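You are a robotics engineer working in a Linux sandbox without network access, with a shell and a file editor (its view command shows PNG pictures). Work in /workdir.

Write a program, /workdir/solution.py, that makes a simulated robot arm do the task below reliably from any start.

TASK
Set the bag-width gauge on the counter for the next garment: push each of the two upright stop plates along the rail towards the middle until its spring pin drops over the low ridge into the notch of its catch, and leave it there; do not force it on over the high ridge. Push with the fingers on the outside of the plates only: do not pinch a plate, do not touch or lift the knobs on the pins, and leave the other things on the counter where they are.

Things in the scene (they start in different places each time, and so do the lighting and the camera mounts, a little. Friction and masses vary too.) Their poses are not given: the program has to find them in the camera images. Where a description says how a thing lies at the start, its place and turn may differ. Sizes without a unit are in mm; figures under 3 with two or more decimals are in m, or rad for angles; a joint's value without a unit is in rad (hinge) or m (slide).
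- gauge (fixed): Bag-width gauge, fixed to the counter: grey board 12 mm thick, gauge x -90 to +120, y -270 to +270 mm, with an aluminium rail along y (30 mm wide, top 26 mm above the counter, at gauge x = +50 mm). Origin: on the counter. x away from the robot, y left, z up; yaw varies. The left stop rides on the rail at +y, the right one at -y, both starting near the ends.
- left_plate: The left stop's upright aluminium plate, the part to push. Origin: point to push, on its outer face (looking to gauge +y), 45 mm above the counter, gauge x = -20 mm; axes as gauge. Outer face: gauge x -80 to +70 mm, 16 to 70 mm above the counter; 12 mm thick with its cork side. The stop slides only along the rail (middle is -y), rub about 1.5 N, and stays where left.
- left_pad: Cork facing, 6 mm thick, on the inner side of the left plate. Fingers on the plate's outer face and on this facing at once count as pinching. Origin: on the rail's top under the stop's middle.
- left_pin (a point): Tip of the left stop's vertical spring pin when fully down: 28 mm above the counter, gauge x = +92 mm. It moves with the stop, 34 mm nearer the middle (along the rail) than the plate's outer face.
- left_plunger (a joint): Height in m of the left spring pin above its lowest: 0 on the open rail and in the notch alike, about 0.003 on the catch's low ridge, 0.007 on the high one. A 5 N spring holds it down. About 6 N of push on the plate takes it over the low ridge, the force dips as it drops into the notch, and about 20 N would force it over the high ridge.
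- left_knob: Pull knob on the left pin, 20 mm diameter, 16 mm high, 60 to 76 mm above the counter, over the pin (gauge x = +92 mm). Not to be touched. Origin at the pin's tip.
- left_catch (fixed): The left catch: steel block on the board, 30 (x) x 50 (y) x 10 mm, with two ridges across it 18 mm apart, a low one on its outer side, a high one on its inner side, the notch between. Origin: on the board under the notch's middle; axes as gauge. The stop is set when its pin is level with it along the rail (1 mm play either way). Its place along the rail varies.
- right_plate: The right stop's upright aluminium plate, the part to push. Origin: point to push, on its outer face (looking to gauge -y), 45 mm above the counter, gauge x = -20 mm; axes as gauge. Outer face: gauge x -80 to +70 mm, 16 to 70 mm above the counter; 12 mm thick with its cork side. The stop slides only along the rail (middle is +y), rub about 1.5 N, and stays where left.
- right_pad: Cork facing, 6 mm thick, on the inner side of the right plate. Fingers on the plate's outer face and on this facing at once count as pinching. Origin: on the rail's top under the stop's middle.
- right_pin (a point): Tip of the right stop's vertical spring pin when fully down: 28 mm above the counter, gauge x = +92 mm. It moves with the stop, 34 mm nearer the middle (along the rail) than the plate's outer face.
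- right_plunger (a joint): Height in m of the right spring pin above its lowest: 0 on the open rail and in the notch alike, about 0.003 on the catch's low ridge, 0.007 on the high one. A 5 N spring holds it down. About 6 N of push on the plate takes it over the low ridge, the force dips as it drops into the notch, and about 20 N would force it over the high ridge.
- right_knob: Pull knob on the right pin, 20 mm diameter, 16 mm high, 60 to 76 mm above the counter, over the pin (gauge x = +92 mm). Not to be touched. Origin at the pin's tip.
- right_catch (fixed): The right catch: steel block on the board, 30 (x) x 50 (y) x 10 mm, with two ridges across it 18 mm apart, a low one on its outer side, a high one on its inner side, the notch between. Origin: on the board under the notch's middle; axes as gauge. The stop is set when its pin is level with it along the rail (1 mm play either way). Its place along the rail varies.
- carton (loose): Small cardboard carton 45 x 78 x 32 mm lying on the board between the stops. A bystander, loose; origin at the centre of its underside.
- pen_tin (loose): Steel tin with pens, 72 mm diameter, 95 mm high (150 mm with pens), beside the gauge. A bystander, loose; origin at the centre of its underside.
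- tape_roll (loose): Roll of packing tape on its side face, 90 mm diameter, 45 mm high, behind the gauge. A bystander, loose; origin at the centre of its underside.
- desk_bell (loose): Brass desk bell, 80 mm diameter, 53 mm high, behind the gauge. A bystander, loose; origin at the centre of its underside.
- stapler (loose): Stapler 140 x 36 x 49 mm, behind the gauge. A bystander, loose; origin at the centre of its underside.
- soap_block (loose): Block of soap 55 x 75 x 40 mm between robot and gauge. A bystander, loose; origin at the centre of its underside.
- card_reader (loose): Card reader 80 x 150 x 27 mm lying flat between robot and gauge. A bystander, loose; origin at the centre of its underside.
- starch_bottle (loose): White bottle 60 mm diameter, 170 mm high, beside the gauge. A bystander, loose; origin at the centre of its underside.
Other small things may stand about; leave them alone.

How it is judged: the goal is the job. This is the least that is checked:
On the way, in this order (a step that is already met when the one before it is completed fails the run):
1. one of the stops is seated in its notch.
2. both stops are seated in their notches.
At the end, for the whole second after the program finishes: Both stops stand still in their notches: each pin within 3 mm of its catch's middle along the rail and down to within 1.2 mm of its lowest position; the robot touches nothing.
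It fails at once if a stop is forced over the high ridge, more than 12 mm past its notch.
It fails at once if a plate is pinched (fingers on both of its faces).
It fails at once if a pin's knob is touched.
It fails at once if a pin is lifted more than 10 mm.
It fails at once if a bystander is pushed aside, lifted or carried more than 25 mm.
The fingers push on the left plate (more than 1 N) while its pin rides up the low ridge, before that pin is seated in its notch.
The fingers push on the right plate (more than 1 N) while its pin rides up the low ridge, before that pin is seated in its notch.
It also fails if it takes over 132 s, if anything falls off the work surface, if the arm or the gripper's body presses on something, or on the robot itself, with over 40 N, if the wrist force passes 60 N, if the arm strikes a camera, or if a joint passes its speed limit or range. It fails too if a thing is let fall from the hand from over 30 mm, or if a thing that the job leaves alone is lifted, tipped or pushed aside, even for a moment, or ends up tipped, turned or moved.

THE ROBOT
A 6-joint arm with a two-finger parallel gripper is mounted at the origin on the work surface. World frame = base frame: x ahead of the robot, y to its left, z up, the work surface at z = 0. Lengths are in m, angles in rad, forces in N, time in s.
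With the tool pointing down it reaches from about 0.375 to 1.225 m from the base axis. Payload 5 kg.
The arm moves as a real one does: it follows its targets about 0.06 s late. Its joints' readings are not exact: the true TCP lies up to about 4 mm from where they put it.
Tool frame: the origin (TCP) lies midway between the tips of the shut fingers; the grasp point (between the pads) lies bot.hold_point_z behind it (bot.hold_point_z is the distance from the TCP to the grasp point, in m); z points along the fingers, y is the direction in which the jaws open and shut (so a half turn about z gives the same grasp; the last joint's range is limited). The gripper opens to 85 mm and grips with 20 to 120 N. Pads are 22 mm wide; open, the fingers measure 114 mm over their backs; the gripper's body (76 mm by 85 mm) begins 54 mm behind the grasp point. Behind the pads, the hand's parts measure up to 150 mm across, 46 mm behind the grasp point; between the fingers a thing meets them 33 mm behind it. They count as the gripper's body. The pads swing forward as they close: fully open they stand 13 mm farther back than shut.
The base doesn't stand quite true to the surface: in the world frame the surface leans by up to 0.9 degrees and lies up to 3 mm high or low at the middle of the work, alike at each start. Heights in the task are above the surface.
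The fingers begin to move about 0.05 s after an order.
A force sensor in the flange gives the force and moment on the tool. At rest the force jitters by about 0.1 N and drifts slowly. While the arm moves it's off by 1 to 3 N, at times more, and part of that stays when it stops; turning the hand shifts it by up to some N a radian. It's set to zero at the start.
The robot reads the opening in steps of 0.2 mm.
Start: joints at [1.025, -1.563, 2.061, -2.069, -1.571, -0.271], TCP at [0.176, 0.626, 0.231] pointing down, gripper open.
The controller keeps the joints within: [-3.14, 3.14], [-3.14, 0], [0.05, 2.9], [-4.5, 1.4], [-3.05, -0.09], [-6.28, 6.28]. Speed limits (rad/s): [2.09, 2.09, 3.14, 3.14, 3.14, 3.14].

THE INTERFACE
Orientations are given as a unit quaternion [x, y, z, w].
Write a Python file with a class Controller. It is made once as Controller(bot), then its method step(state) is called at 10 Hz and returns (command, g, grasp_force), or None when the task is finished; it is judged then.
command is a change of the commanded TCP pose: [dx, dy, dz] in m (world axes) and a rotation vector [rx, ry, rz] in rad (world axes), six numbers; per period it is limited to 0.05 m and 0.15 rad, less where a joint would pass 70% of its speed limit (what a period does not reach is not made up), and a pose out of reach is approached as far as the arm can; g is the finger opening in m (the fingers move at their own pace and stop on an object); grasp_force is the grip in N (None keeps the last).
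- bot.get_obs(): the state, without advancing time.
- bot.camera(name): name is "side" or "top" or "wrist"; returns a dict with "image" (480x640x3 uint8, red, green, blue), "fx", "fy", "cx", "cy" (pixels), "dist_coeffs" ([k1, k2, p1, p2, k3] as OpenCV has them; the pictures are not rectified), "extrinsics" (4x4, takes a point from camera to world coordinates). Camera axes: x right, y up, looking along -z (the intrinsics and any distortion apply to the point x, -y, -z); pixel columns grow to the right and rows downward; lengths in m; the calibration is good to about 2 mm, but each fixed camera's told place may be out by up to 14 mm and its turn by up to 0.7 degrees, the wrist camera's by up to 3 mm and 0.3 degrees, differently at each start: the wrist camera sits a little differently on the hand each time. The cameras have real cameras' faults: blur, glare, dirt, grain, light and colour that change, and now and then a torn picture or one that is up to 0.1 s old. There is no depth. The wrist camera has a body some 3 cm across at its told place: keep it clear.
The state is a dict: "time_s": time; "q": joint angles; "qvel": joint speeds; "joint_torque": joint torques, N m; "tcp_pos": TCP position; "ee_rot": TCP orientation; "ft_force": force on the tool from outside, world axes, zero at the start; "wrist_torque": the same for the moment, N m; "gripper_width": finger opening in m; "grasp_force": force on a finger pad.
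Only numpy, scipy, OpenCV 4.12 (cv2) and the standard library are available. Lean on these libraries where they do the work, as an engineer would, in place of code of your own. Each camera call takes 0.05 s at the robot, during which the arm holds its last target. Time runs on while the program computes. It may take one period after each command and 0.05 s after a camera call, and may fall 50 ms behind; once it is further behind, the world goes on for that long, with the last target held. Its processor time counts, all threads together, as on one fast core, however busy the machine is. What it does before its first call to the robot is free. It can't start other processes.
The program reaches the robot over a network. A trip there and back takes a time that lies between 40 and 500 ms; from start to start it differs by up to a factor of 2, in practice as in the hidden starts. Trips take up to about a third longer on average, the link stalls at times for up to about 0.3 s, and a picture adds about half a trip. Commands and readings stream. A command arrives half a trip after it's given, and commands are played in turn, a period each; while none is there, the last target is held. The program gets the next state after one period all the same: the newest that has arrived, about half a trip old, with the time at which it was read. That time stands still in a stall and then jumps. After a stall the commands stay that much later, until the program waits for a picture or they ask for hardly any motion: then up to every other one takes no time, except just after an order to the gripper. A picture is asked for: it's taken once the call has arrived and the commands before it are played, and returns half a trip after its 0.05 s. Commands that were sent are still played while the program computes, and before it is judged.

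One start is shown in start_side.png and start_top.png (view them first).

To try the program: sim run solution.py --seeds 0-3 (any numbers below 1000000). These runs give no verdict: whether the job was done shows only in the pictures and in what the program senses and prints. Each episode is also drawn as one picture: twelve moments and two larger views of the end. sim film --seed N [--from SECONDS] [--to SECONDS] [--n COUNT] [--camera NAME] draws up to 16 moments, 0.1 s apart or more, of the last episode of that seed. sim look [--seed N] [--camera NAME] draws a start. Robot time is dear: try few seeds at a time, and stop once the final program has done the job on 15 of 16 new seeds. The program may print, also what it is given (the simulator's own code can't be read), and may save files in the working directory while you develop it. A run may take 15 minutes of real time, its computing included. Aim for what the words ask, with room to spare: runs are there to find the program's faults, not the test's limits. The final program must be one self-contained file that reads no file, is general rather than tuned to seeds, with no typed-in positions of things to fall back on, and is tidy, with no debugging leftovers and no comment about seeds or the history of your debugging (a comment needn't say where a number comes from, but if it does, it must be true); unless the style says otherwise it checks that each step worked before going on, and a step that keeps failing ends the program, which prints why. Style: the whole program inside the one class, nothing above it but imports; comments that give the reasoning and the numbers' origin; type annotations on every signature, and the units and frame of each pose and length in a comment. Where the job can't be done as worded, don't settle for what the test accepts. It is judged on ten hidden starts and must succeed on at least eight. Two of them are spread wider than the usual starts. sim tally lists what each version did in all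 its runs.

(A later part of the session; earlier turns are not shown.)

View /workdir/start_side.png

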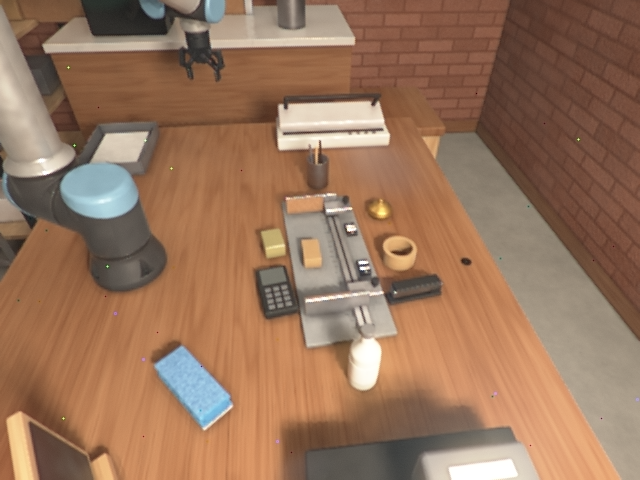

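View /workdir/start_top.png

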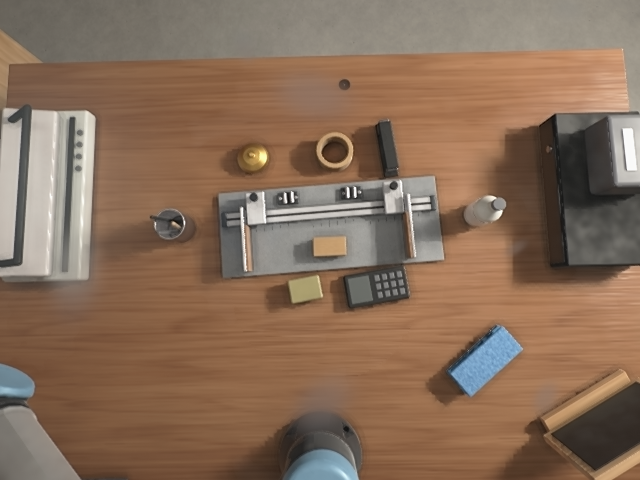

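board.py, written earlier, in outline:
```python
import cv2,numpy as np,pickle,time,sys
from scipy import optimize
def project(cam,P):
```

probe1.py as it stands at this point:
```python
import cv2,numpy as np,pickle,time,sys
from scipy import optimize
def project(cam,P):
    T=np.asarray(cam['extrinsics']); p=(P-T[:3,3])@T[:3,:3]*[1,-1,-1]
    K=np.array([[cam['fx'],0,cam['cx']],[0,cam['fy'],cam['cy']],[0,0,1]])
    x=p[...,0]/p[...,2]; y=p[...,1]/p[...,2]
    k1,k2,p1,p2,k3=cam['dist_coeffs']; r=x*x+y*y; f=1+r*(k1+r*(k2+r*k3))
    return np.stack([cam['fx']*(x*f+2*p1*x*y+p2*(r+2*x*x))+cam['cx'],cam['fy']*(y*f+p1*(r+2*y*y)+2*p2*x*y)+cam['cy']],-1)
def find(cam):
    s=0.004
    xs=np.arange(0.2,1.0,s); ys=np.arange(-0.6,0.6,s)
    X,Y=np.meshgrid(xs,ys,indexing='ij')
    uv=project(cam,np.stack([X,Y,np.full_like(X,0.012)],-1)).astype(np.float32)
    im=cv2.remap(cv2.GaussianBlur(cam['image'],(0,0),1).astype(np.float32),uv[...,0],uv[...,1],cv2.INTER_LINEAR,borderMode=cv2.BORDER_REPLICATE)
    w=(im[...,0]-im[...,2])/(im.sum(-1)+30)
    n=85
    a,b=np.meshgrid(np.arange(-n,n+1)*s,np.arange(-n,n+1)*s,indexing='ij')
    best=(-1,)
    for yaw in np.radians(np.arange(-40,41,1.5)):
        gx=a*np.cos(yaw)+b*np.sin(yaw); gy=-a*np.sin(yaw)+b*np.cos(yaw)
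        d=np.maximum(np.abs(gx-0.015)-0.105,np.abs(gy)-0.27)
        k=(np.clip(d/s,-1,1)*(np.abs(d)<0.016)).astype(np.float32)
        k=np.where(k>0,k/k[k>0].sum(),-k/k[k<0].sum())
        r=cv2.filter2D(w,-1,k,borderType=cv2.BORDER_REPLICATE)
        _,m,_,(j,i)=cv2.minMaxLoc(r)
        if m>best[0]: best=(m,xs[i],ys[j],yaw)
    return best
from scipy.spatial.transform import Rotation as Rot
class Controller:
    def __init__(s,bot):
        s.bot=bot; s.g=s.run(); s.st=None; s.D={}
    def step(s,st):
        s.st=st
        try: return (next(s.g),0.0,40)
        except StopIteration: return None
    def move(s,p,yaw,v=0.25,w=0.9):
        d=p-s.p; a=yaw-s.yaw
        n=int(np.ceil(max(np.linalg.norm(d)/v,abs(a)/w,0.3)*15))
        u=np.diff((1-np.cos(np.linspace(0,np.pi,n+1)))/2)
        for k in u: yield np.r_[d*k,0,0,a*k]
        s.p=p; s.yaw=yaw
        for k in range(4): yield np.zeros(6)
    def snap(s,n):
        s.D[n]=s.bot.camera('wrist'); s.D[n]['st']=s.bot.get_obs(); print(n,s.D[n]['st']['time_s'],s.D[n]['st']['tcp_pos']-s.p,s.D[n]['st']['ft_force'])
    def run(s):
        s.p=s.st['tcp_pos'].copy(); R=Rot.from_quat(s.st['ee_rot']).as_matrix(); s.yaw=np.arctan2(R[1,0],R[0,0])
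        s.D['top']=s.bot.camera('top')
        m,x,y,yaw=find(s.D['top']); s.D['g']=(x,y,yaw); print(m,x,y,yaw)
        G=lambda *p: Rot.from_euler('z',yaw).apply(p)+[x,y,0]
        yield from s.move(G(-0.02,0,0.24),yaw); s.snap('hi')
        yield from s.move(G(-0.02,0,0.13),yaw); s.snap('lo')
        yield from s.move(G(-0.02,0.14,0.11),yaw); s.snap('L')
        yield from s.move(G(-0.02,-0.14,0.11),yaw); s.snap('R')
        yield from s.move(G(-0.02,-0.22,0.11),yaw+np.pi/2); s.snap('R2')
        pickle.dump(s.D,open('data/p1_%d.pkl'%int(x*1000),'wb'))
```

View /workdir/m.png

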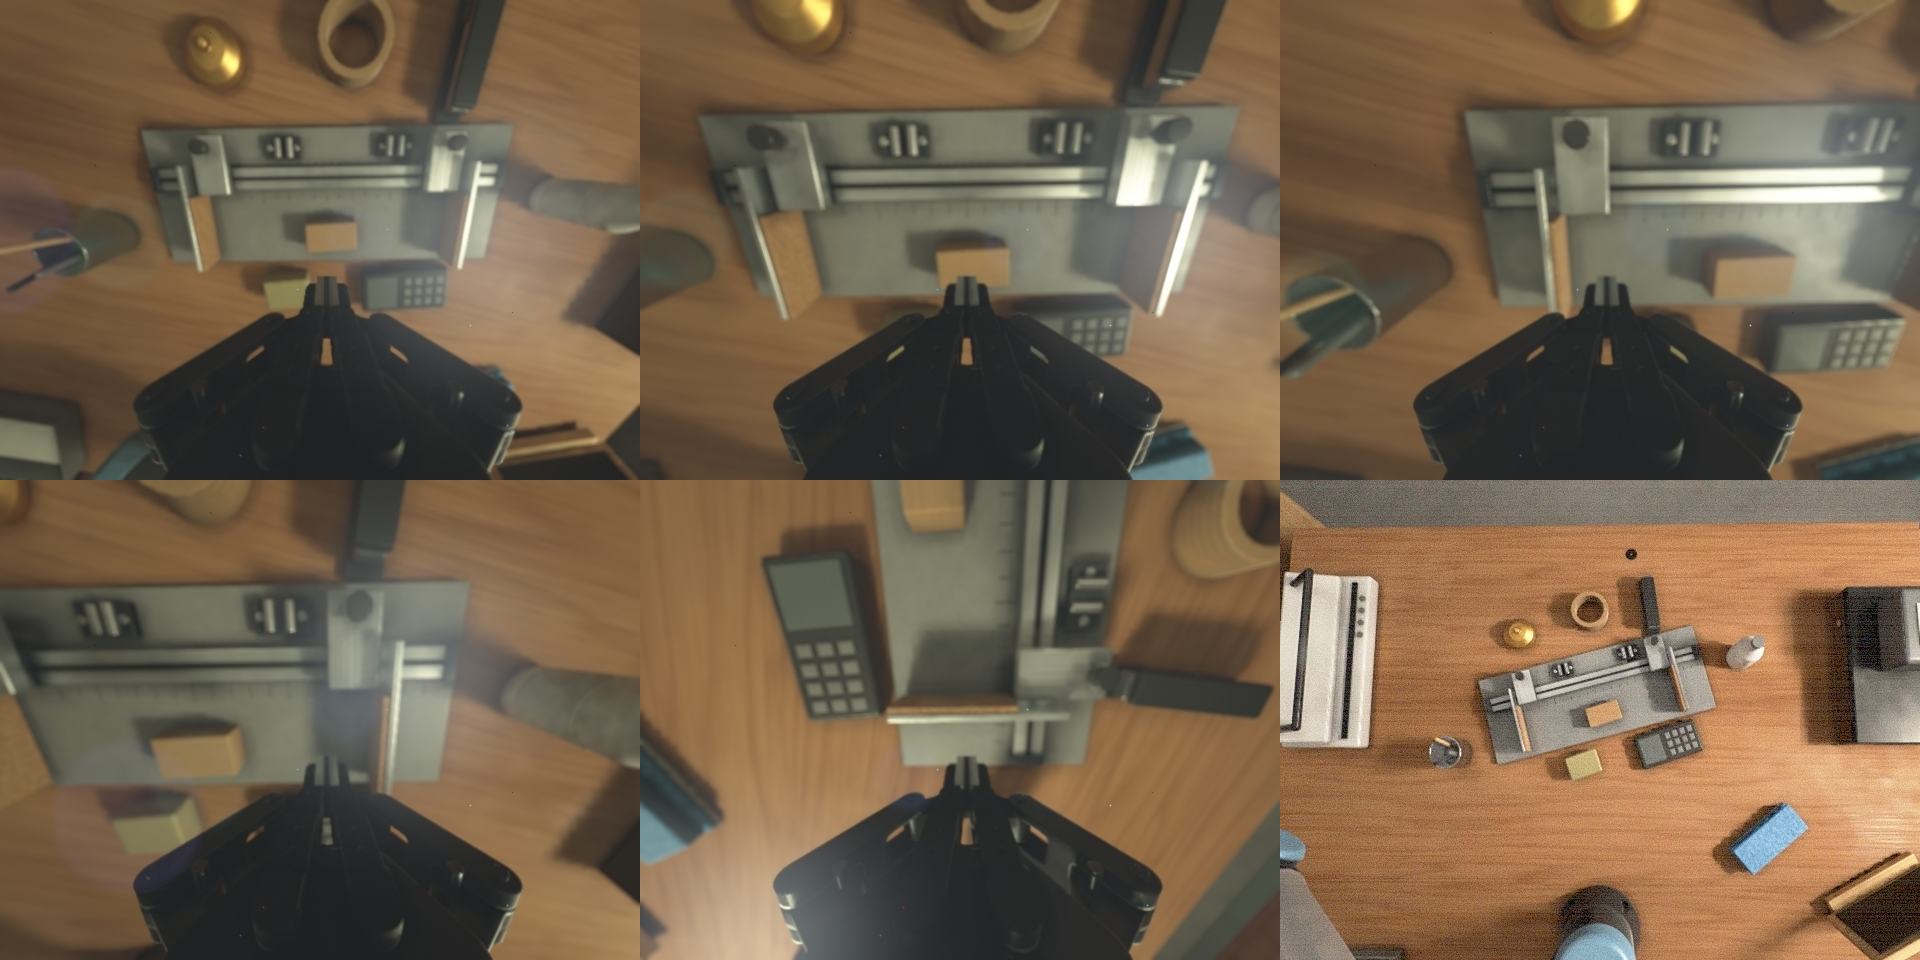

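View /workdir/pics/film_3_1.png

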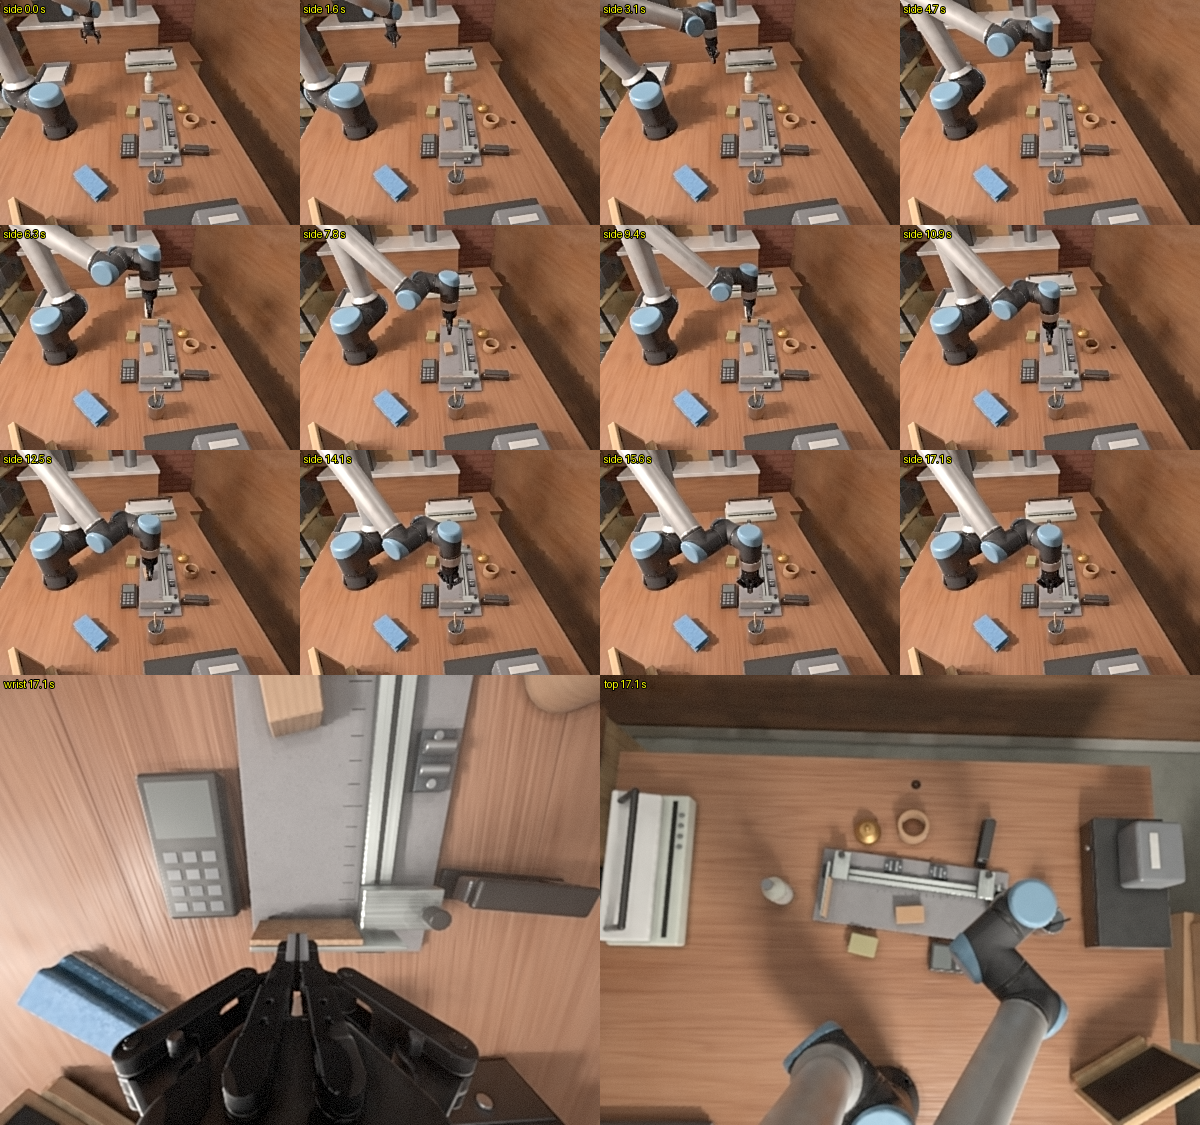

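```bash
cd /workdir; cat > rect.py <<'E'
from board import *
from scipy.spatial.transform import Rotation as Rot
D=pickle.load(open('data/p1_536.pkl','rb'))
def rect(cam,g,xs,ys,z):
    X,Y=np.meshgrid(xs,ys,indexing='ij'); P=np.stack([X,Y,np.full_like(X,z)],-1)@Rot.from_euler('z',g[3]).as_matrix().T+g[:3]
    uv=project(cam,P).astype(np.float32)
    return cv2.remap(cam['image'],uv[...,0],uv[...,1],cv2.INTER_CUBIC)
def fit(cam,g):
    from scipy.ndimage import map_coordinates
    im=cv2.GaussianBlur(cam['image'].astype(np.float32),(0,0),1)
    w=(im[...,0]-im[...,2])/(im.sum(-1)+30)
    a=np.linspace(-.26,.26,60); b=np.linspace(-.08,.11,25)
    P=np.r_[np.c_[a*0+.12,a],np.c_[a*0-.09,a],np.c_[b,b*0+.27],np.c_[b,b*0-.27]]
    N=np.r_[[[1,0]]*60,[[-1,0]]*60,[[0,1]]*25,[[0,-1]]*25]
    def sc(g,d):
        def s(Q):
            uv=project(cam,np.c_[Q,np.full(len(Q),.012)]@Rot.from_euler('z',g[3]).as_matrix().T+g[:3]); return map_coordinates(w,uv.T[::-1],order=1)
        return -np.mean([np.clip(s(P+N*e)-s(P-N*e),-.05,.15) for e in d])
    for d in ([.005,.01,.02],[.002,.004]):
        g=optimize.minimize(sc,g,args=(d,),method='Nelder-Mead',options=dict(initial_simplex=np.r_[[g],g+np.diag([.005,.005,.005,.02])],xatol=1e-4)).x
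    return g
x,y,yaw=D['g']; g0=np.array([x,y,0,yaw]); print(g0)
for k in ('hi','lo'): g=fit(D[k],g0); print(k,g)
out=[]
for k in ('lo','L','R','R2'):
    row=[]
    for z in (.022,.07):
        r=rect(D[k],g,np.arange(.13,-.1,-.0007),np.arange(.29,-.29,-.0007),z).copy()
        for yy in np.arange(-.25,.26,.05): cv2.line(r,(int((.29-yy)/.0007),0),(int((.29-yy)/.0007),15),(0,255,0))
        row.append(r)
    out.append(np.hstack(row))
cv2.imwrite('m.png',np.vstack(out)[...,::-1])
E
python3 rect.py
```

View /workdir/m.png

```text
[0.536     0.008     0.        0.2443461]
hi [0.52796326 0.00375898 0.00555883 0.26311222]
lo [0.52761609 0.00334816 0.00445467 0.2628295 ]
```

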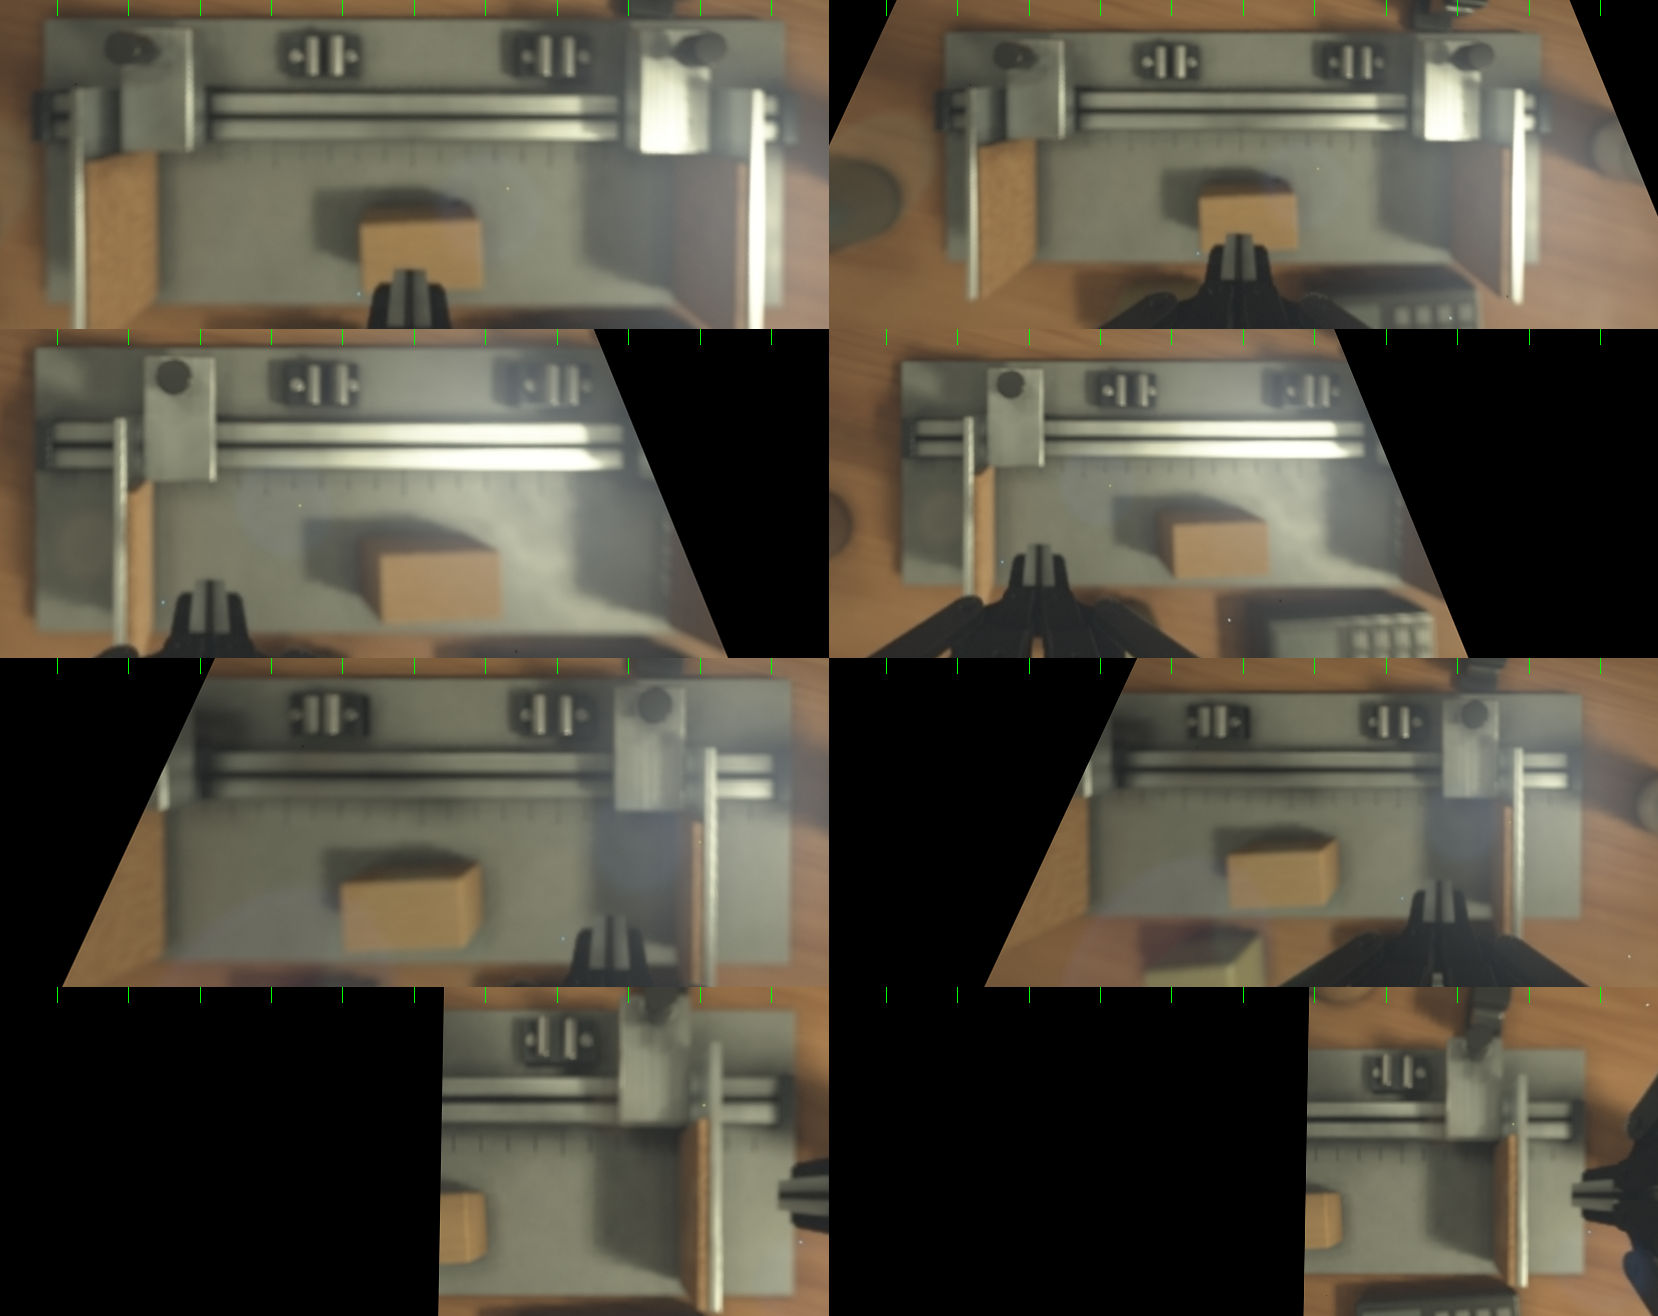

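```bash
cd /workdir; python3 - <<'E'
s=open('probe1.py').read()
s=s[:s.index("        s.D['top']=")]
s=s.replace("s.st=st\n","s.st=st; s.D.setdefault('log',[]).append((st,getattr(s,'p',np.zeros(3)).copy(),getattr(s,'tag','')))\n")
s+='''
        x,y,z,yaw=0.52761609,0.00334816,0.00445467,0.2628295
        G=lambda *p: Rot.from_euler('z',yaw).apply(p)+[x,y,0]
        yield from s.move(G(-0.02,0,0.24),yaw)
        for sg,pl,ca,v in ((1,.196,.060,.003),(-1,.197,.097,.0015)):
            u=-sg*(G(0,1,0)-G(0,0,0)); h=yaw-sg*np.pi/2
            yield from s.move(G(-0.02,sg*(pl+.026),0.12),h)
            yield from s.move(G(-0.02,sg*(pl+.026),0.045),h,v=.08)
            s.snap('a%d'%sg); s.tag='f%d'%sg
            while (s.p-G(0,sg*(ca+.045+.022),0))@u<0:
                s.p=s.p+u*.002; yield np.r_[u*.002,0,0,0]
            for k in range(8): yield np.zeros(6)
            s.snap('b%d'%sg); s.tag='s%d'%sg
            f0=s.D['a%d'%sg]['st']['ft_force']
            for k in range(int(.032/v*10)):
                s.p=s.p+u*v*.1; yield np.r_[u*v*.1,0,0,0]
                if -(s.st['ft_force']-f0)@u>12: break
            for k in range(10): yield np.zeros(6)
            s.snap('c%d'%sg)
            for k in range(20):
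                s.p=s.p-u*.0003; yield np.r_[-u*.0003,0,0,0]
            s.tag=''
            yield from s.move(s.p-u*.005+[0,0,.08],h,v=.08)
            yield from s.move(G(-0.0,sg*ca,0.12),yaw); s.snap('d%d'%sg)
        pickle.dump(s.D,open('data/p2.pkl','wb'))
'''
open('probe2.py','w').write(s)
E
sim run probe2.py --seeds 2; python3 -c "import matplotlib"
```

```text
seed 2: ran (67.31 s)
  peaks (forces smoothed over 0.04 s; joint_speed as a share of its limit): {'wrist_N': 30.39, 'joint_speed': 0.37}
  printed:
    a1 10.025 [3.72717983e-06 3.94006569e-06 3.07168699e-06] [-4.89458635  0.94537994  0.39892023]
    b1 16.0833 [-1.70719981e-04  5.82767536e-05 -1.05627258e-04] [-6.09682922  1.84336186 -0.33176402]
    c1 24.2417 [-4.05293221e-04  1.19997470e-03 -7.33141099e-05] [-14.0647768   25.27404211  15.52800691]
    d1 31.8 [-4.20633521e-06  6.49641421e-08  2.17654649e-06] [-2.10739739 -1.26936751 -0.11008656]
    a-1 37.3 [-5.17934718e-06  3.83612938e-06 -8.88947874e-07] [0.44433339 1.11811487 0.13370721]
    b-1 41.5667 [ 8.33749361e-05 -6.51269482e-05  5.87036839e-05] [ 1.19270104  0.52452225 -0.64620341]
    c-1 58.3167 [ 0.00026707 -0.00105318  0.00015707] [  6.54416701 -16.82285439 -16.20473686]
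    d-1 65.875 [-1.09719067e-05 -3.75223715e-06 -3.22427928e-06] [-2.30279983 -1.48727353 -0.15682186]
seed 2 drawn, picture: /workdir/pics/film_4_2.png
1 run
Traceback (most recent call last):
  File "<string>", line 1, in <module>
    import matplotlib
ModuleNotFoundError: No module named 'matplotlib'
```

```bash
cd /workdir; cat > an.py <<'E'
import pickle,numpy as np,cv2
from scipy.spatial.transform import Rotation as Rot
D=pickle.load(open('data/p2.pkl','rb'))
x,y,z,yaw=0.52761609,0.00334816,0.00445467,0.2628295
R=Rot.from_euler('z',yaw).inv()
for sg in (1,-1):
    f0=D['a%d'%sg]['st']['ft_force']
    L=[l for l in D['log'] if l[2] in('f%d'%sg,'s%d'%sg)]
    for i,(st,p,t) in enumerate(L):
        if sg<0 and i%2: continue
        a=R.apply(st['tcp_pos']-[x,y,0])*1e3; c=R.apply(p-[x,y,0])*1e3; f=R.apply(st['ft_force']-f0)
        print(t,'%.2f cmd %.2f act %.2f  F %.2f  fx %.1f fz %.1f'%(st['time_s'],sg*c[1],sg*a[1],sg*f[1],f[0],f[2]))
im=[D[k]['image'][...,::-1] for k in ('a1','c1','d1','a-1','c-1','d-1')]
cv2.imwrite('m.png',np.vstack([np.hstack(im[0:3]),np.hstack(im[3:6])]))
E
python3 an.py
```

View /workdir/m.png

```text
f1 10.12 cmd 220.00 act 222.00  F -0.31  fx -0.1 fz 0.1
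f1 10.22 cmd 218.00 act 222.00  F -0.24  fx 0.1 fz -0.2
f1 10.32 cmd 216.00 act 221.89  F 0.15  fx 0.1 fz -0.3
f1 10.43 cmd 214.00 act 220.43  F -0.26  fx 0.0 fz -0.3
f1 10.53 cmd 212.00 act 218.55  F 0.11  fx 0.1 fz -0.6
f1 10.62 cmd 210.00 act 216.54  F 0.07  fx 0.4 fz -0.5
f1 10.72 cmd 208.00 act 214.54  F 0.37  fx 0.5 fz -0.5
f1 10.82 cmd 206.00 act 212.54  F -0.14  fx 0.0 fz -0.5
f1 10.93 cmd 204.00 act 210.54  F -0.34  fx 0.1 fz -0.3
f1 11.03 cmd 202.00 act 208.54  F -0.07  fx 0.1 fz -0.1
f1 11.12 cmd 200.00 act 206.59  F 1.63  fx 0.1 fz 0.4
f1 11.22 cmd 198.00 act 204.62  F 1.54  fx 0.1 fz 0.3
f1 11.32 cmd 196.00 act 202.62  F 1.52  fx -0.3 fz 0.0
f1 11.43 cmd 194.00 act 200.62  F 1.84  fx -0.1 fz 0.2
f1 11.53 cmd 192.00 act 198.63  F 1.69  fx 0.0 fz -0.4
f1 11.62 cmd 190.00 act 196.63  F 1.88  fx 0.4 fz -0.2
f1 11.72 cmd 188.00 act 194.63  F 1.67  fx 0.1 fz 0.3
f1 11.82 cmd 186.00 act 192.63  F 1.47  fx -0.2 fz 0.2
f1 11.93 cmd 184.00 act 190.63  F 1.59  fx -0.1 fz 0.3
f1 12.03 cmd 182.00 act 188.63  F 1.60  fx -0.1 fz -0.1
f1 12.12 cmd 180.00 act 186.63  F 1.73  fx -0.2 fz -0.3
f1 12.22 cmd 178.00 act 184.63  F 1.39  fx -0.1 fz -0.1
f1 12.32 cmd 176.00 act 182.63  F 1.59  fx -0.4 fz 0.1
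f1 12.43 cmd 174.00 act 180.63  F 1.95  fx -0.4 fz -0.0
f1 12.53 cmd 172.00 act 178.64  F 1.34  fx -0.4 fz 0.0
f1 12.62 cmd 170.00 act 176.64  F 1.56  fx -0.8 fz 0.3
f1 12.72 cmd 168.00 act 174.64  F 1.35  fx -0.2 fz 0.4
f1 12.82 cmd 166.00 act 172.64  F 1.90  fx -0.8 fz 0.5
f1 12.93 cmd 164.00 act 170.64  F 1.66  fx -0.9 fz 0.3
f1 13.03 cmd 162.00 act 168.65  F 1.83  fx -0.8 fz 0.4
f1 13.12 cmd 160.00 act 166.64  F 1.83  fx -0.8 fz 0.4
f1 13.22 cmd 158.00 act 164.64  F 1.80  fx -1.0 fz 0.2
f1 13.32 cmd 156.00 act 162.65  F 1.73  fx -0.9 fz 0.3
f1 13.43 cmd 154.00 act 160.65  F 1.49  fx -1.2 fz 0.3
f1 13.53 cmd 152.00 act 158.65  F 1.82  fx -1.0 fz 0.4
f1 13.62 cmd 150.00 act 156.65  F 1.60  fx -0.9 fz 0.4
f1 13.72 cmd 148.00 act 154.82  F 1.51  fx -1.2 fz 0.4
f1 13.82 cmd 146.00 act 152.66  F 1.21  fx -1.2 fz 0.3
f1 13.93 cmd 144.00 act 150.66  F 1.85  fx -1.0 fz 0.4
f1 14.03 cmd 142.00 act 148.66  F 1.75  fx -1.6 fz 0.4
f1 14.12 cmd 140.00 act 146.66  F 1.70  fx -1.3 fz 0.2
f1 14.22 cmd 138.00 act 144.66  F 1.78  fx -1.5 fz 0.4
f1 14.32 cmd 136.00 act 142.66  F 2.07  fx -1.1 fz 0.1
f1 14.43 cmd 134.00 act 140.66  F 1.57  fx -1.2 fz 0.2
f1 14.53 cmd 132.00 act 138.67  F 1.93  fx -1.6 fz -0.1
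f1 14.62 cmd 130.00 act 136.67  F 1.89  fx -1.3 fz 0.3
f1 14.72 cmd 128.00 act 134.67  F 1.65  fx -1.3 fz 0.2
f1 14.82 cmd 126.00 act 132.67  F 1.59  fx -1.7 fz 0.0
f1 14.93 cmd 126.00 act 130.67  F 1.95  fx -1.7 fz -0.1
f1 15.03 cmd 126.00 act 128.68  F 1.77  fx -1.8 fz -0.0
f1 15.12 cmd 126.00 act 126.69  F 1.44  fx -1.4 fz -0.0
f1 15.22 cmd 126.00 act 126.09  F 1.50  fx -1.2 fz -0.5
f1 15.32 cmd 126.00 act 126.10  F 1.33  fx -0.8 fz -0.6
f1 15.43 cmd 126.00 act 126.10  F 1.17  fx -0.8 fz -0.8
f1 15.53 cmd 126.00 act 126.09  F 1.11  fx -0.8 fz -0.7
f1 15.63 cmd 126.00 act 126.10  F 1.33  fx -0.9 fz -0.8
s1 16.18 cmd 125.70 act 126.10  F 0.97  fx -0.8 fz -0.8
s1 16.28 cmd 125.40 act 126.10  F 1.20  fx -0.7 fz -1.0
s1 16.38 cmd 125.10 act 126.10  F 1.30  fx -1.0 fz -0.7
s1 16.48 cmd 124.80 act 125.91  F 1.71  fx -0.8 fz -0.4
s1 16.58 cmd 124.50 act 125.61  F 1.73  fx -0.8 fz -0.4
s1 16.68 cmd 124.20 act 125.31  F 1.63  fx -1.0 fz -0.8
s1 16.78 cmd 123.90 act 125.01  F 1.37  fx -1.0 fz -0.7
s1 16.88 cmd 123.60 act 124.73  F 1.48  fx -1.0 fz -0.5
s1 16.98 cmd 123.30 act 124.41  F 1.59  fx -0.8 fz -0.8
s1 17.08 cmd 123.00 act 124.11  F 1.82  fx -0.8 fz -0.6
s1 17.18 cmd 122.70 act 123.81  F 1.57  fx -1.2 fz -0.8
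s1 17.28 cmd 122.40 act 123.51  F 1.49  fx -0.9 fz -0.7
s1 17.38 cmd 122.10 act 123.28  F 4.54  fx -1.3 fz 0.8
s1 17.48 cmd 121.80 act 123.13  F 7.74  fx -1.5 fz 2.6
s1 17.58 cmd 121.50 act 122.91  F 7.54  fx -1.5 fz 2.8
s1 17.68 cmd 121.20 act 122.59  F 7.21  fx -1.4 fz 2.1
s1 17.78 cmd 120.90 act 122.27  F 6.84  fx -1.5 fz 2.2
s1 17.88 cmd 120.60 act 121.95  F 6.40  fx -1.4 fz 1.9
s1 17.98 cmd 120.30 act 121.64  F 6.19  fx -1.3 fz 1.9
s1 18.08 cmd 120.00 act 121.32  F 5.73  fx -1.0 fz 1.8
s1 18.18 cmd 119.70 act 121.00  F 5.46  fx -1.2 fz 1.7
s1 18.28 cmd 119.40 act 120.69  F 5.36  fx -1.1 fz 1.7
s1 18.38 cmd 119.10 act 120.38  F 4.78  fx -1.0 fz 1.5
s1 18.48 cmd 118.80 act 120.06  F 4.78  fx -1.2 fz 1.2
s1 18.58 cmd 118.50 act 119.75  F 4.58  fx -1.3 fz 1.1
s1 18.68 cmd 118.20 act 119.44  F 3.97  fx -1.0 fz 0.8
s1 18.78 cmd 117.90 act 119.13  F 3.98  fx -1.0 fz 0.8
s1 18.88 cmd 117.60 act 118.82  F 3.69  fx -1.0 fz 0.5
s1 18.98 cmd 117.30 act 118.50  F 3.77  fx -1.3 fz 0.4
s1 19.08 cmd 117.00 act 118.19  F 3.18  fx -1.2 fz 0.4
s1 19.18 cmd 116.70 act 117.88  F 3.13  fx -1.2 fz 0.1
s1 19.27 cmd 116.40 act 117.59  F 2.55  fx -1.3 fz 0.0
s1 19.38 cmd 116.10 act 117.25  F 2.32  fx -0.9 fz -0.2
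s1 19.48 cmd 115.80 act 116.95  F 2.38  fx -1.1 fz -0.3
s1 19.58 cmd 115.50 act 116.63  F 2.18  fx -1.3 fz -0.3
s1 19.68 cmd 115.20 act 116.32  F 1.71  fx -1.3 fz -0.4
s1 19.78 cmd 114.90 act 116.01  F 1.48  fx -1.2 fz -0.4
s1 19.88 cmd 114.60 act 115.70  F 1.38  fx -1.0 fz -0.7
s1 19.98 cmd 114.30 act 115.38  F 1.14  fx -0.5 fz -1.1
s1 20.08 cmd 114.00 act 115.06  F 0.80  fx -0.3 fz -1.0
s1 20.18 cmd 113.70 act 114.74  F 0.75  fx -0.5 fz -0.8
s1 20.28 cmd 113.40 act 114.41  F 0.24  fx -0.2 fz -1.0
s1 20.38 cmd 113.10 act 114.09  F 0.08  fx -0.1 fz -0.6
s1 20.48 cmd 112.80 act 113.78  F 0.15  fx 0.2 fz -0.6
s1 20.58 cmd 112.50 act 113.48  F 0.04  fx 0.2 fz -0.7
s1 20.68 cmd 112.20 act 113.18  F 0.13  fx 0.2 fz -0.6
s1 20.78 cmd 111.90 act 112.88  F 0.07  fx 0.1 fz -0.7
s1 20.88 cmd 111.60 act 112.58  F 0.07  fx 0.0 fz -0.5
s1 20.98 cmd 111.30 act 112.28  F -0.05  fx 0.2 fz -0.6
s1 21.08 cmd 111.00 act 111.98  F 0.40  fx 0.4 fz -0.5
s1 21.18 cmd 110.70 act 111.68  F 0.34  fx -0.0 fz -0.4
s1 21.28 cmd 110.40 act 111.38  F 0.29  fx -0.0 fz -0.5
s1 21.38 cmd 110.10 act 111.08  F 0.22  fx 0.2 fz -0.6
s1 21.48 cmd 109.80 act 110.78  F 0.19  fx 0.0 fz -0.3
s1 21.58 cmd 109.50 act 110.48  F 0.13  fx -0.1 fz -0.5
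s1 21.68 cmd 109.20 act 110.18  F 0.08  fx 0.1 fz -0.1
s1 21.78 cmd 108.90 act 109.88  F 0.01  fx 0.1 fz -0.3
s1 21.88 cmd 108.60 act 109.58  F -0.40  fx 0.1 fz -0.1
s1 21.98 cmd 108.30 act 109.28  F -0.27  fx 0.2 fz -0.4
s1 22.07 cmd 108.00 act 109.01  F -0.40  fx 0.3 fz -0.6
s1 22.18 cmd 107.70 act 108.68  F 0.19  fx 0.1 fz -0.3
s1 22.28 cmd 107.40 act 108.38  F 0.12  fx 0.1 fz -0.1
s1 22.38 cmd 107.10 act 108.14  F 1.44  fx 0.4 fz 0.8
s1 22.48 cmd 106.80 act 107.88  F 3.12  fx -0.2 fz 1.3
s1 22.58 cmd 106.50 act 107.75  F 6.81  fx -0.7 fz 3.9
s1 22.68 cmd 106.20 act 107.62  F 10.76  fx -1.2 fz 6.1
s1 22.78 cmd 105.90 act 107.50  F 14.38  fx -1.9 fz 8.5
s1 22.88 cmd 105.90 act 107.39  F 18.11  fx -1.8 fz 10.6
s1 22.98 cmd 105.90 act 107.27  F 22.20  fx -2.2 fz 12.9
s1 23.08 cmd 105.90 act 107.16  F 25.87  fx -2.6 fz 15.1
s1 23.18 cmd 105.90 act 107.16  F 25.98  fx -2.5 fz 15.4
s1 23.28 cmd 105.90 act 107.17  F 25.74  fx -2.7 fz 15.3
s1 23.38 cmd 105.90 act 107.16  F 25.73  fx -2.5 fz 15.0
s1 23.48 cmd 105.90 act 107.17  F 25.73  fx -2.6 fz 15.1
s1 23.58 cmd 105.90 act 107.16  F 25.55  fx -2.5 fz 15.1
s1 23.68 cmd 105.90 act 107.16  F 25.90  fx -2.4 fz 15.2
s1 23.78 cmd 105.90 act 107.16  F 25.70  fx -2.6 fz 15.2
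s1 24.34 cmd 106.20 act 107.17  F 25.71  fx -2.6 fz 15.2
s1 24.44 cmd 106.50 act 107.17  F 25.72  fx -2.5 fz 15.1
s1 24.54 cmd 106.80 act 107.18  F 25.66  fx -2.5 fz 15.3
s1 24.64 cmd 107.10 act 107.32  F 21.95  fx -2.0 fz 12.9
s1 24.74 cmd 107.40 act 107.43  F 18.19  fx -1.5 fz 10.4
s1 24.84 cmd 107.70 act 107.54  F 14.48  fx -1.2 fz 8.0
s1 24.94 cmd 108.00 act 107.66  F 10.62  fx -0.6 fz 5.7
s1 25.04 cmd 108.30 act 107.78  F 7.11  fx -0.3 fz 3.6
s1 25.14 cmd 108.60 act 107.90  F 3.54  fx 0.3 fz 1.4
s1 25.24 cmd 108.90 act 108.03  F 0.08  fx 0.4 fz -0.4
s1 25.34 cmd 109.20 act 108.26  F -0.38  fx 0.0 fz -0.6
s1 25.44 cmd 109.50 act 108.54  F 0.06  fx -0.0 fz -0.4
s1 25.54 cmd 109.80 act 108.82  F -0.16  fx -0.2 fz -0.1
s1 25.64 cmd 110.10 act 109.12  F -0.09  fx -0.1 fz -0.2
s1 25.74 cmd 110.40 act 109.42  F -0.15  fx 0.0 fz -0.0
s1 25.84 cmd 110.70 act 109.72  F -0.13  fx 0.2 fz -0.4
s1 25.94 cmd 111.00 act 110.02  F -0.33  fx 0.1 fz -0.2
s1 26.04 cmd 111.30 act 110.31  F -0.24  fx 0.2 fz -0.3
s1 26.14 cmd 111.60 act 110.62  F -0.34  fx 0.0 fz -0.3
s1 26.24 cmd 111.90 act 110.92  F -0.43  fx 0.3 fz -0.4
f-1 37.40 cmd 221.00 act 223.00  F -0.35  fx 0.1 fz 0.0
f-1 37.60 cmd 217.00 act 222.93  F 0.41  fx 0.2 fz -0.1
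f-1 37.80 cmd 213.00 act 219.55  F 0.10  fx -0.0 fz 0.2
f-1 38.00 cmd 209.00 act 215.54  F -0.02  fx -0.3 fz 0.2
f-1 38.20 cmd 205.00 act 211.54  F -0.09  fx -0.2 fz -0.6
f-1 38.40 cmd 201.00 act 207.54  F 0.27  fx -0.1 fz -0.1
f-1 38.59 cmd 197.00 act 203.80  F 1.63  fx 0.4 fz -1.5
f-1 38.80 cmd 193.00 act 199.64  F 1.24  fx 0.5 fz -2.1
f-1 38.99 cmd 189.00 act 195.80  F 1.70  fx 0.5 fz -2.1
f-1 39.20 cmd 185.00 act 191.65  F 1.75  fx 0.4 fz -1.9
f-1 39.40 cmd 181.00 act 187.64  F 1.84  fx 0.4 fz -1.6
f-1 39.60 cmd 177.00 act 183.65  F 1.69  fx 0.3 fz -1.6
f-1 39.80 cmd 173.00 act 179.65  F 1.58  fx 0.5 fz -1.6
f-1 40.00 cmd 169.00 act 175.66  F 1.90  fx 0.6 fz -1.8
f-1 40.20 cmd 165.00 act 171.66  F 2.17  fx 0.5 fz -1.6
f-1 40.38 cmd 163.00 act 168.00  F 1.64  fx 1.0 fz -1.9
f-1 40.60 cmd 163.00 act 163.68  F 1.39  fx 0.9 fz -1.7
f-1 40.80 cmd 163.00 act 163.08  F 0.68  fx 0.7 fz -0.9
f-1 41.00 cmd 163.00 act 163.09  F 0.77  fx 0.6 fz -0.5
s-1 41.67 cmd 162.85 act 163.08  F 0.76  fx 0.5 fz -0.6
s-1 41.87 cmd 162.55 act 163.08  F 0.70  fx 0.3 fz -0.7
s-1 42.07 cmd 162.25 act 162.86  F 1.19  fx 0.7 fz -1.2
s-1 42.27 cmd 161.95 act 162.56  F 1.60  fx 0.6 fz -1.1
s-1 42.47 cmd 161.65 act 162.27  F 1.48  fx 0.7 fz -1.0
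s-1 42.67 cmd 161.35 act 161.97  F 1.66  fx 0.6 fz -0.9
s-1 42.87 cmd 161.05 act 161.67  F 1.67  fx 0.6 fz -1.2
s-1 43.07 cmd 160.75 act 161.36  F 1.73  fx 0.3 fz -1.1
s-1 43.27 cmd 160.45 act 161.07  F 1.52  fx 0.7 fz -1.3
s-1 43.47 cmd 160.15 act 160.77  F 1.66  fx 0.8 fz -1.1
s-1 43.67 cmd 159.85 act 160.47  F 1.78  fx 0.9 fz -1.3
s-1 43.87 cmd 159.55 act 160.17  F 1.57  fx 0.7 fz -1.1
s-1 44.07 cmd 159.25 act 159.87  F 1.66  fx 1.0 fz -1.4
s-1 44.27 cmd 158.95 act 159.57  F 1.56  fx 0.8 fz -1.4
s-1 44.47 cmd 158.65 act 159.27  F 1.59  fx 0.7 fz -1.5
s-1 44.67 cmd 158.35 act 158.97  F 1.38  fx 0.9 fz -1.6
s-1 44.87 cmd 158.05 act 158.67  F 1.34  fx 0.9 fz -1.2
s-1 45.07 cmd 157.75 act 158.37  F 1.41  fx 0.9 fz -1.4
s-1 45.27 cmd 157.45 act 158.06  F 1.42  fx 0.7 fz -1.4
s-1 45.47 cmd 157.15 act 157.77  F 1.41  fx 0.7 fz -1.5
s-1 45.67 cmd 156.85 act 157.47  F 1.68  fx 0.8 fz -1.5
s-1 45.87 cmd 156.55 act 157.18  F 2.34  fx 0.9 fz -2.1
s-1 46.07 cmd 156.25 act 157.03  F 5.05  fx 1.1 fz -4.2
s-1 46.27 cmd 155.95 act 156.89  F 7.89  fx 1.7 fz -7.0
s-1 46.47 cmd 155.65 act 156.62  F 7.68  fx 1.7 fz -6.6
s-1 46.67 cmd 155.35 act 156.30  F 7.09  fx 1.4 fz -6.4
s-1 46.87 cmd 155.05 act 155.97  F 6.67  fx 1.4 fz -6.1
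s-1 47.07 cmd 154.75 act 155.65  F 6.29  fx 1.6 fz -5.7
s-1 47.27 cmd 154.45 act 155.33  F 6.18  fx 1.3 fz -5.5
s-1 47.47 cmd 154.15 act 155.01  F 5.77  fx 1.5 fz -5.0
s-1 47.67 cmd 153.85 act 154.68  F 5.40  fx 1.3 fz -4.6
s-1 47.87 cmd 153.55 act 154.37  F 4.87  fx 1.2 fz -4.5
s-1 48.07 cmd 153.25 act 154.06  F 4.73  fx 1.5 fz -4.1
s-1 48.27 cmd 152.95 act 153.74  F 4.57  fx 1.5 fz -4.1
s-1 48.47 cmd 152.65 act 153.42  F 4.16  fx 1.6 fz -3.9
s-1 48.67 cmd 152.35 act 153.11  F 4.14  fx 1.4 fz -3.7
s-1 48.87 cmd 152.05 act 152.79  F 3.80  fx 1.3 fz -3.3
s-1 49.07 cmd 151.75 act 152.48  F 3.39  fx 1.3 fz -3.4
s-1 49.27 cmd 151.45 act 152.16  F 2.95  fx 1.4 fz -3.3
s-1 49.47 cmd 151.15 act 151.85  F 2.94  fx 1.5 fz -3.2
s-1 49.67 cmd 150.85 act 151.53  F 2.41  fx 1.5 fz -2.8
s-1 49.87 cmd 150.55 act 151.22  F 2.14  fx 1.4 fz -2.5
s-1 50.06 cmd 150.25 act 150.92  F 2.13  fx 1.2 fz -2.4
s-1 50.27 cmd 149.95 act 150.59  F 1.91  fx 1.1 fz -1.9
s-1 50.47 cmd 149.65 act 150.29  F 1.67  fx 1.2 fz -1.6
s-1 50.67 cmd 149.35 act 149.97  F 1.55  fx 1.1 fz -1.3
s-1 50.87 cmd 149.05 act 149.66  F 1.18  fx 1.0 fz -1.0
s-1 51.07 cmd 148.75 act 149.35  F 0.82  fx 0.8 fz -0.7
s-1 51.27 cmd 148.45 act 149.04  F 0.64  fx 0.7 fz -0.6
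s-1 51.47 cmd 148.15 act 148.72  F 0.39  fx 0.6 fz -0.1
s-1 51.67 cmd 147.85 act 148.39  F 0.37  fx 0.1 fz 0.3
s-1 51.87 cmd 147.55 act 148.05  F 0.08  fx -0.3 fz -0.3
s-1 52.07 cmd 147.25 act 147.74  F -0.11  fx 0.2 fz -0.2
s-1 52.27 cmd 146.95 act 147.44  F -0.06  fx 0.3 fz -0.1
s-1 52.47 cmd 146.65 act 147.14  F -0.00  fx 0.0 fz -0.2
s-1 52.67 cmd 146.35 act 146.84  F -0.12  fx -0.0 fz -0.3
s-1 52.87 cmd 146.05 act 146.54  F -0.00  fx -0.3 fz -0.2
s-1 53.07 cmd 145.75 act 146.24  F 0.08  fx -0.0 fz -0.4
s-1 53.27 cmd 145.45 act 145.94  F -0.04  fx -0.0 fz -0.4
s-1 53.47 cmd 145.15 act 145.64  F 0.12  fx -0.0 fz -0.4
s-1 53.67 cmd 144.85 act 145.34  F -0.20  fx -0.1 fz -0.4
s-1 53.87 cmd 144.55 act 145.04  F 0.06  fx -0.1 fz -0.4
s-1 54.07 cmd 144.25 act 144.74  F -0.08  fx -0.1 fz -0.5
s-1 54.27 cmd 143.95 act 144.44  F 0.03  fx -0.4 fz -0.3
s-1 54.47 cmd 143.65 act 144.14  F -0.06  fx -0.2 fz -0.1
s-1 54.67 cmd 143.35 act 143.84  F -0.03  fx -0.0 fz -0.1
s-1 54.87 cmd 143.05 act 143.53  F 0.12  fx -0.3 fz -0.2
s-1 55.07 cmd 142.75 act 143.24  F -0.03  fx -0.4 fz -0.2
s-1 55.27 cmd 142.45 act 142.94  F -0.13  fx -0.2 fz -0.2
s-1 55.47 cmd 142.15 act 142.64  F -0.04  fx -0.3 fz -0.1
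s-1 55.67 cmd 141.85 act 142.34  F 0.13  fx -0.0 fz -0.3
s-1 55.87 cmd 141.55 act 142.13  F 1.58  fx -0.1 fz -1.1
s-1 56.07 cmd 141.25 act 141.84  F 1.57  fx -0.3 fz -1.4
s-1 56.27 cmd 140.95 act 141.65  F 4.18  fx 0.0 fz -3.4
s-1 56.47 cmd 140.65 act 141.53  F 7.09  fx 0.2 fz -6.5
s-1 56.67 cmd 140.35 act 141.41  F 10.35  fx 0.9 fz -9.4
s-1 56.87 cmd 140.05 act 141.30  F 13.89  fx 1.1 fz -12.2
s-1 57.07 cmd 140.05 act 141.19  F 17.27  fx 1.3 fz -15.0
s-1 57.27 cmd 140.05 act 141.13  F 18.96  fx 1.5 fz -16.2
s-1 57.47 cmd 140.05 act 141.13  F 18.80  fx 1.4 fz -16.2
s-1 57.67 cmd 140.05 act 141.13  F 18.76  fx 1.4 fz -16.3
s-1 57.87 cmd 140.05 act 141.13  F 18.95  fx 1.4 fz -16.3
s-1 58.52 cmd 140.65 act 141.13  F 18.82  fx 1.3 fz -16.3
s-1 58.72 cmd 141.25 act 141.28  F 15.43  fx 0.4 fz -12.9
s-1 58.92 cmd 141.85 act 141.50  F 8.56  fx -0.4 fz -7.3
s-1 59.12 cmd 142.45 act 141.73  F 2.38  fx -0.6 fz -2.0
s-1 59.32 cmd 143.05 act 142.08  F -0.53  fx -0.2 fz -0.1
s-1 59.52 cmd 143.65 act 142.67  F 0.04  fx -0.1 fz -0.4
s-1 59.72 cmd 144.25 act 143.27  F -0.23  fx -0.3 fz -0.1
s-1 59.92 cmd 144.85 act 143.87  F -0.01  fx -0.2 fz -0.2
s-1 60.12 cmd 145.45 act 144.47  F -0.27  fx -0.2 fz -0.2
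s-1 60.32 cmd 146.05 act 145.07  F -0.20  fx -0.6 fz -0.3
```

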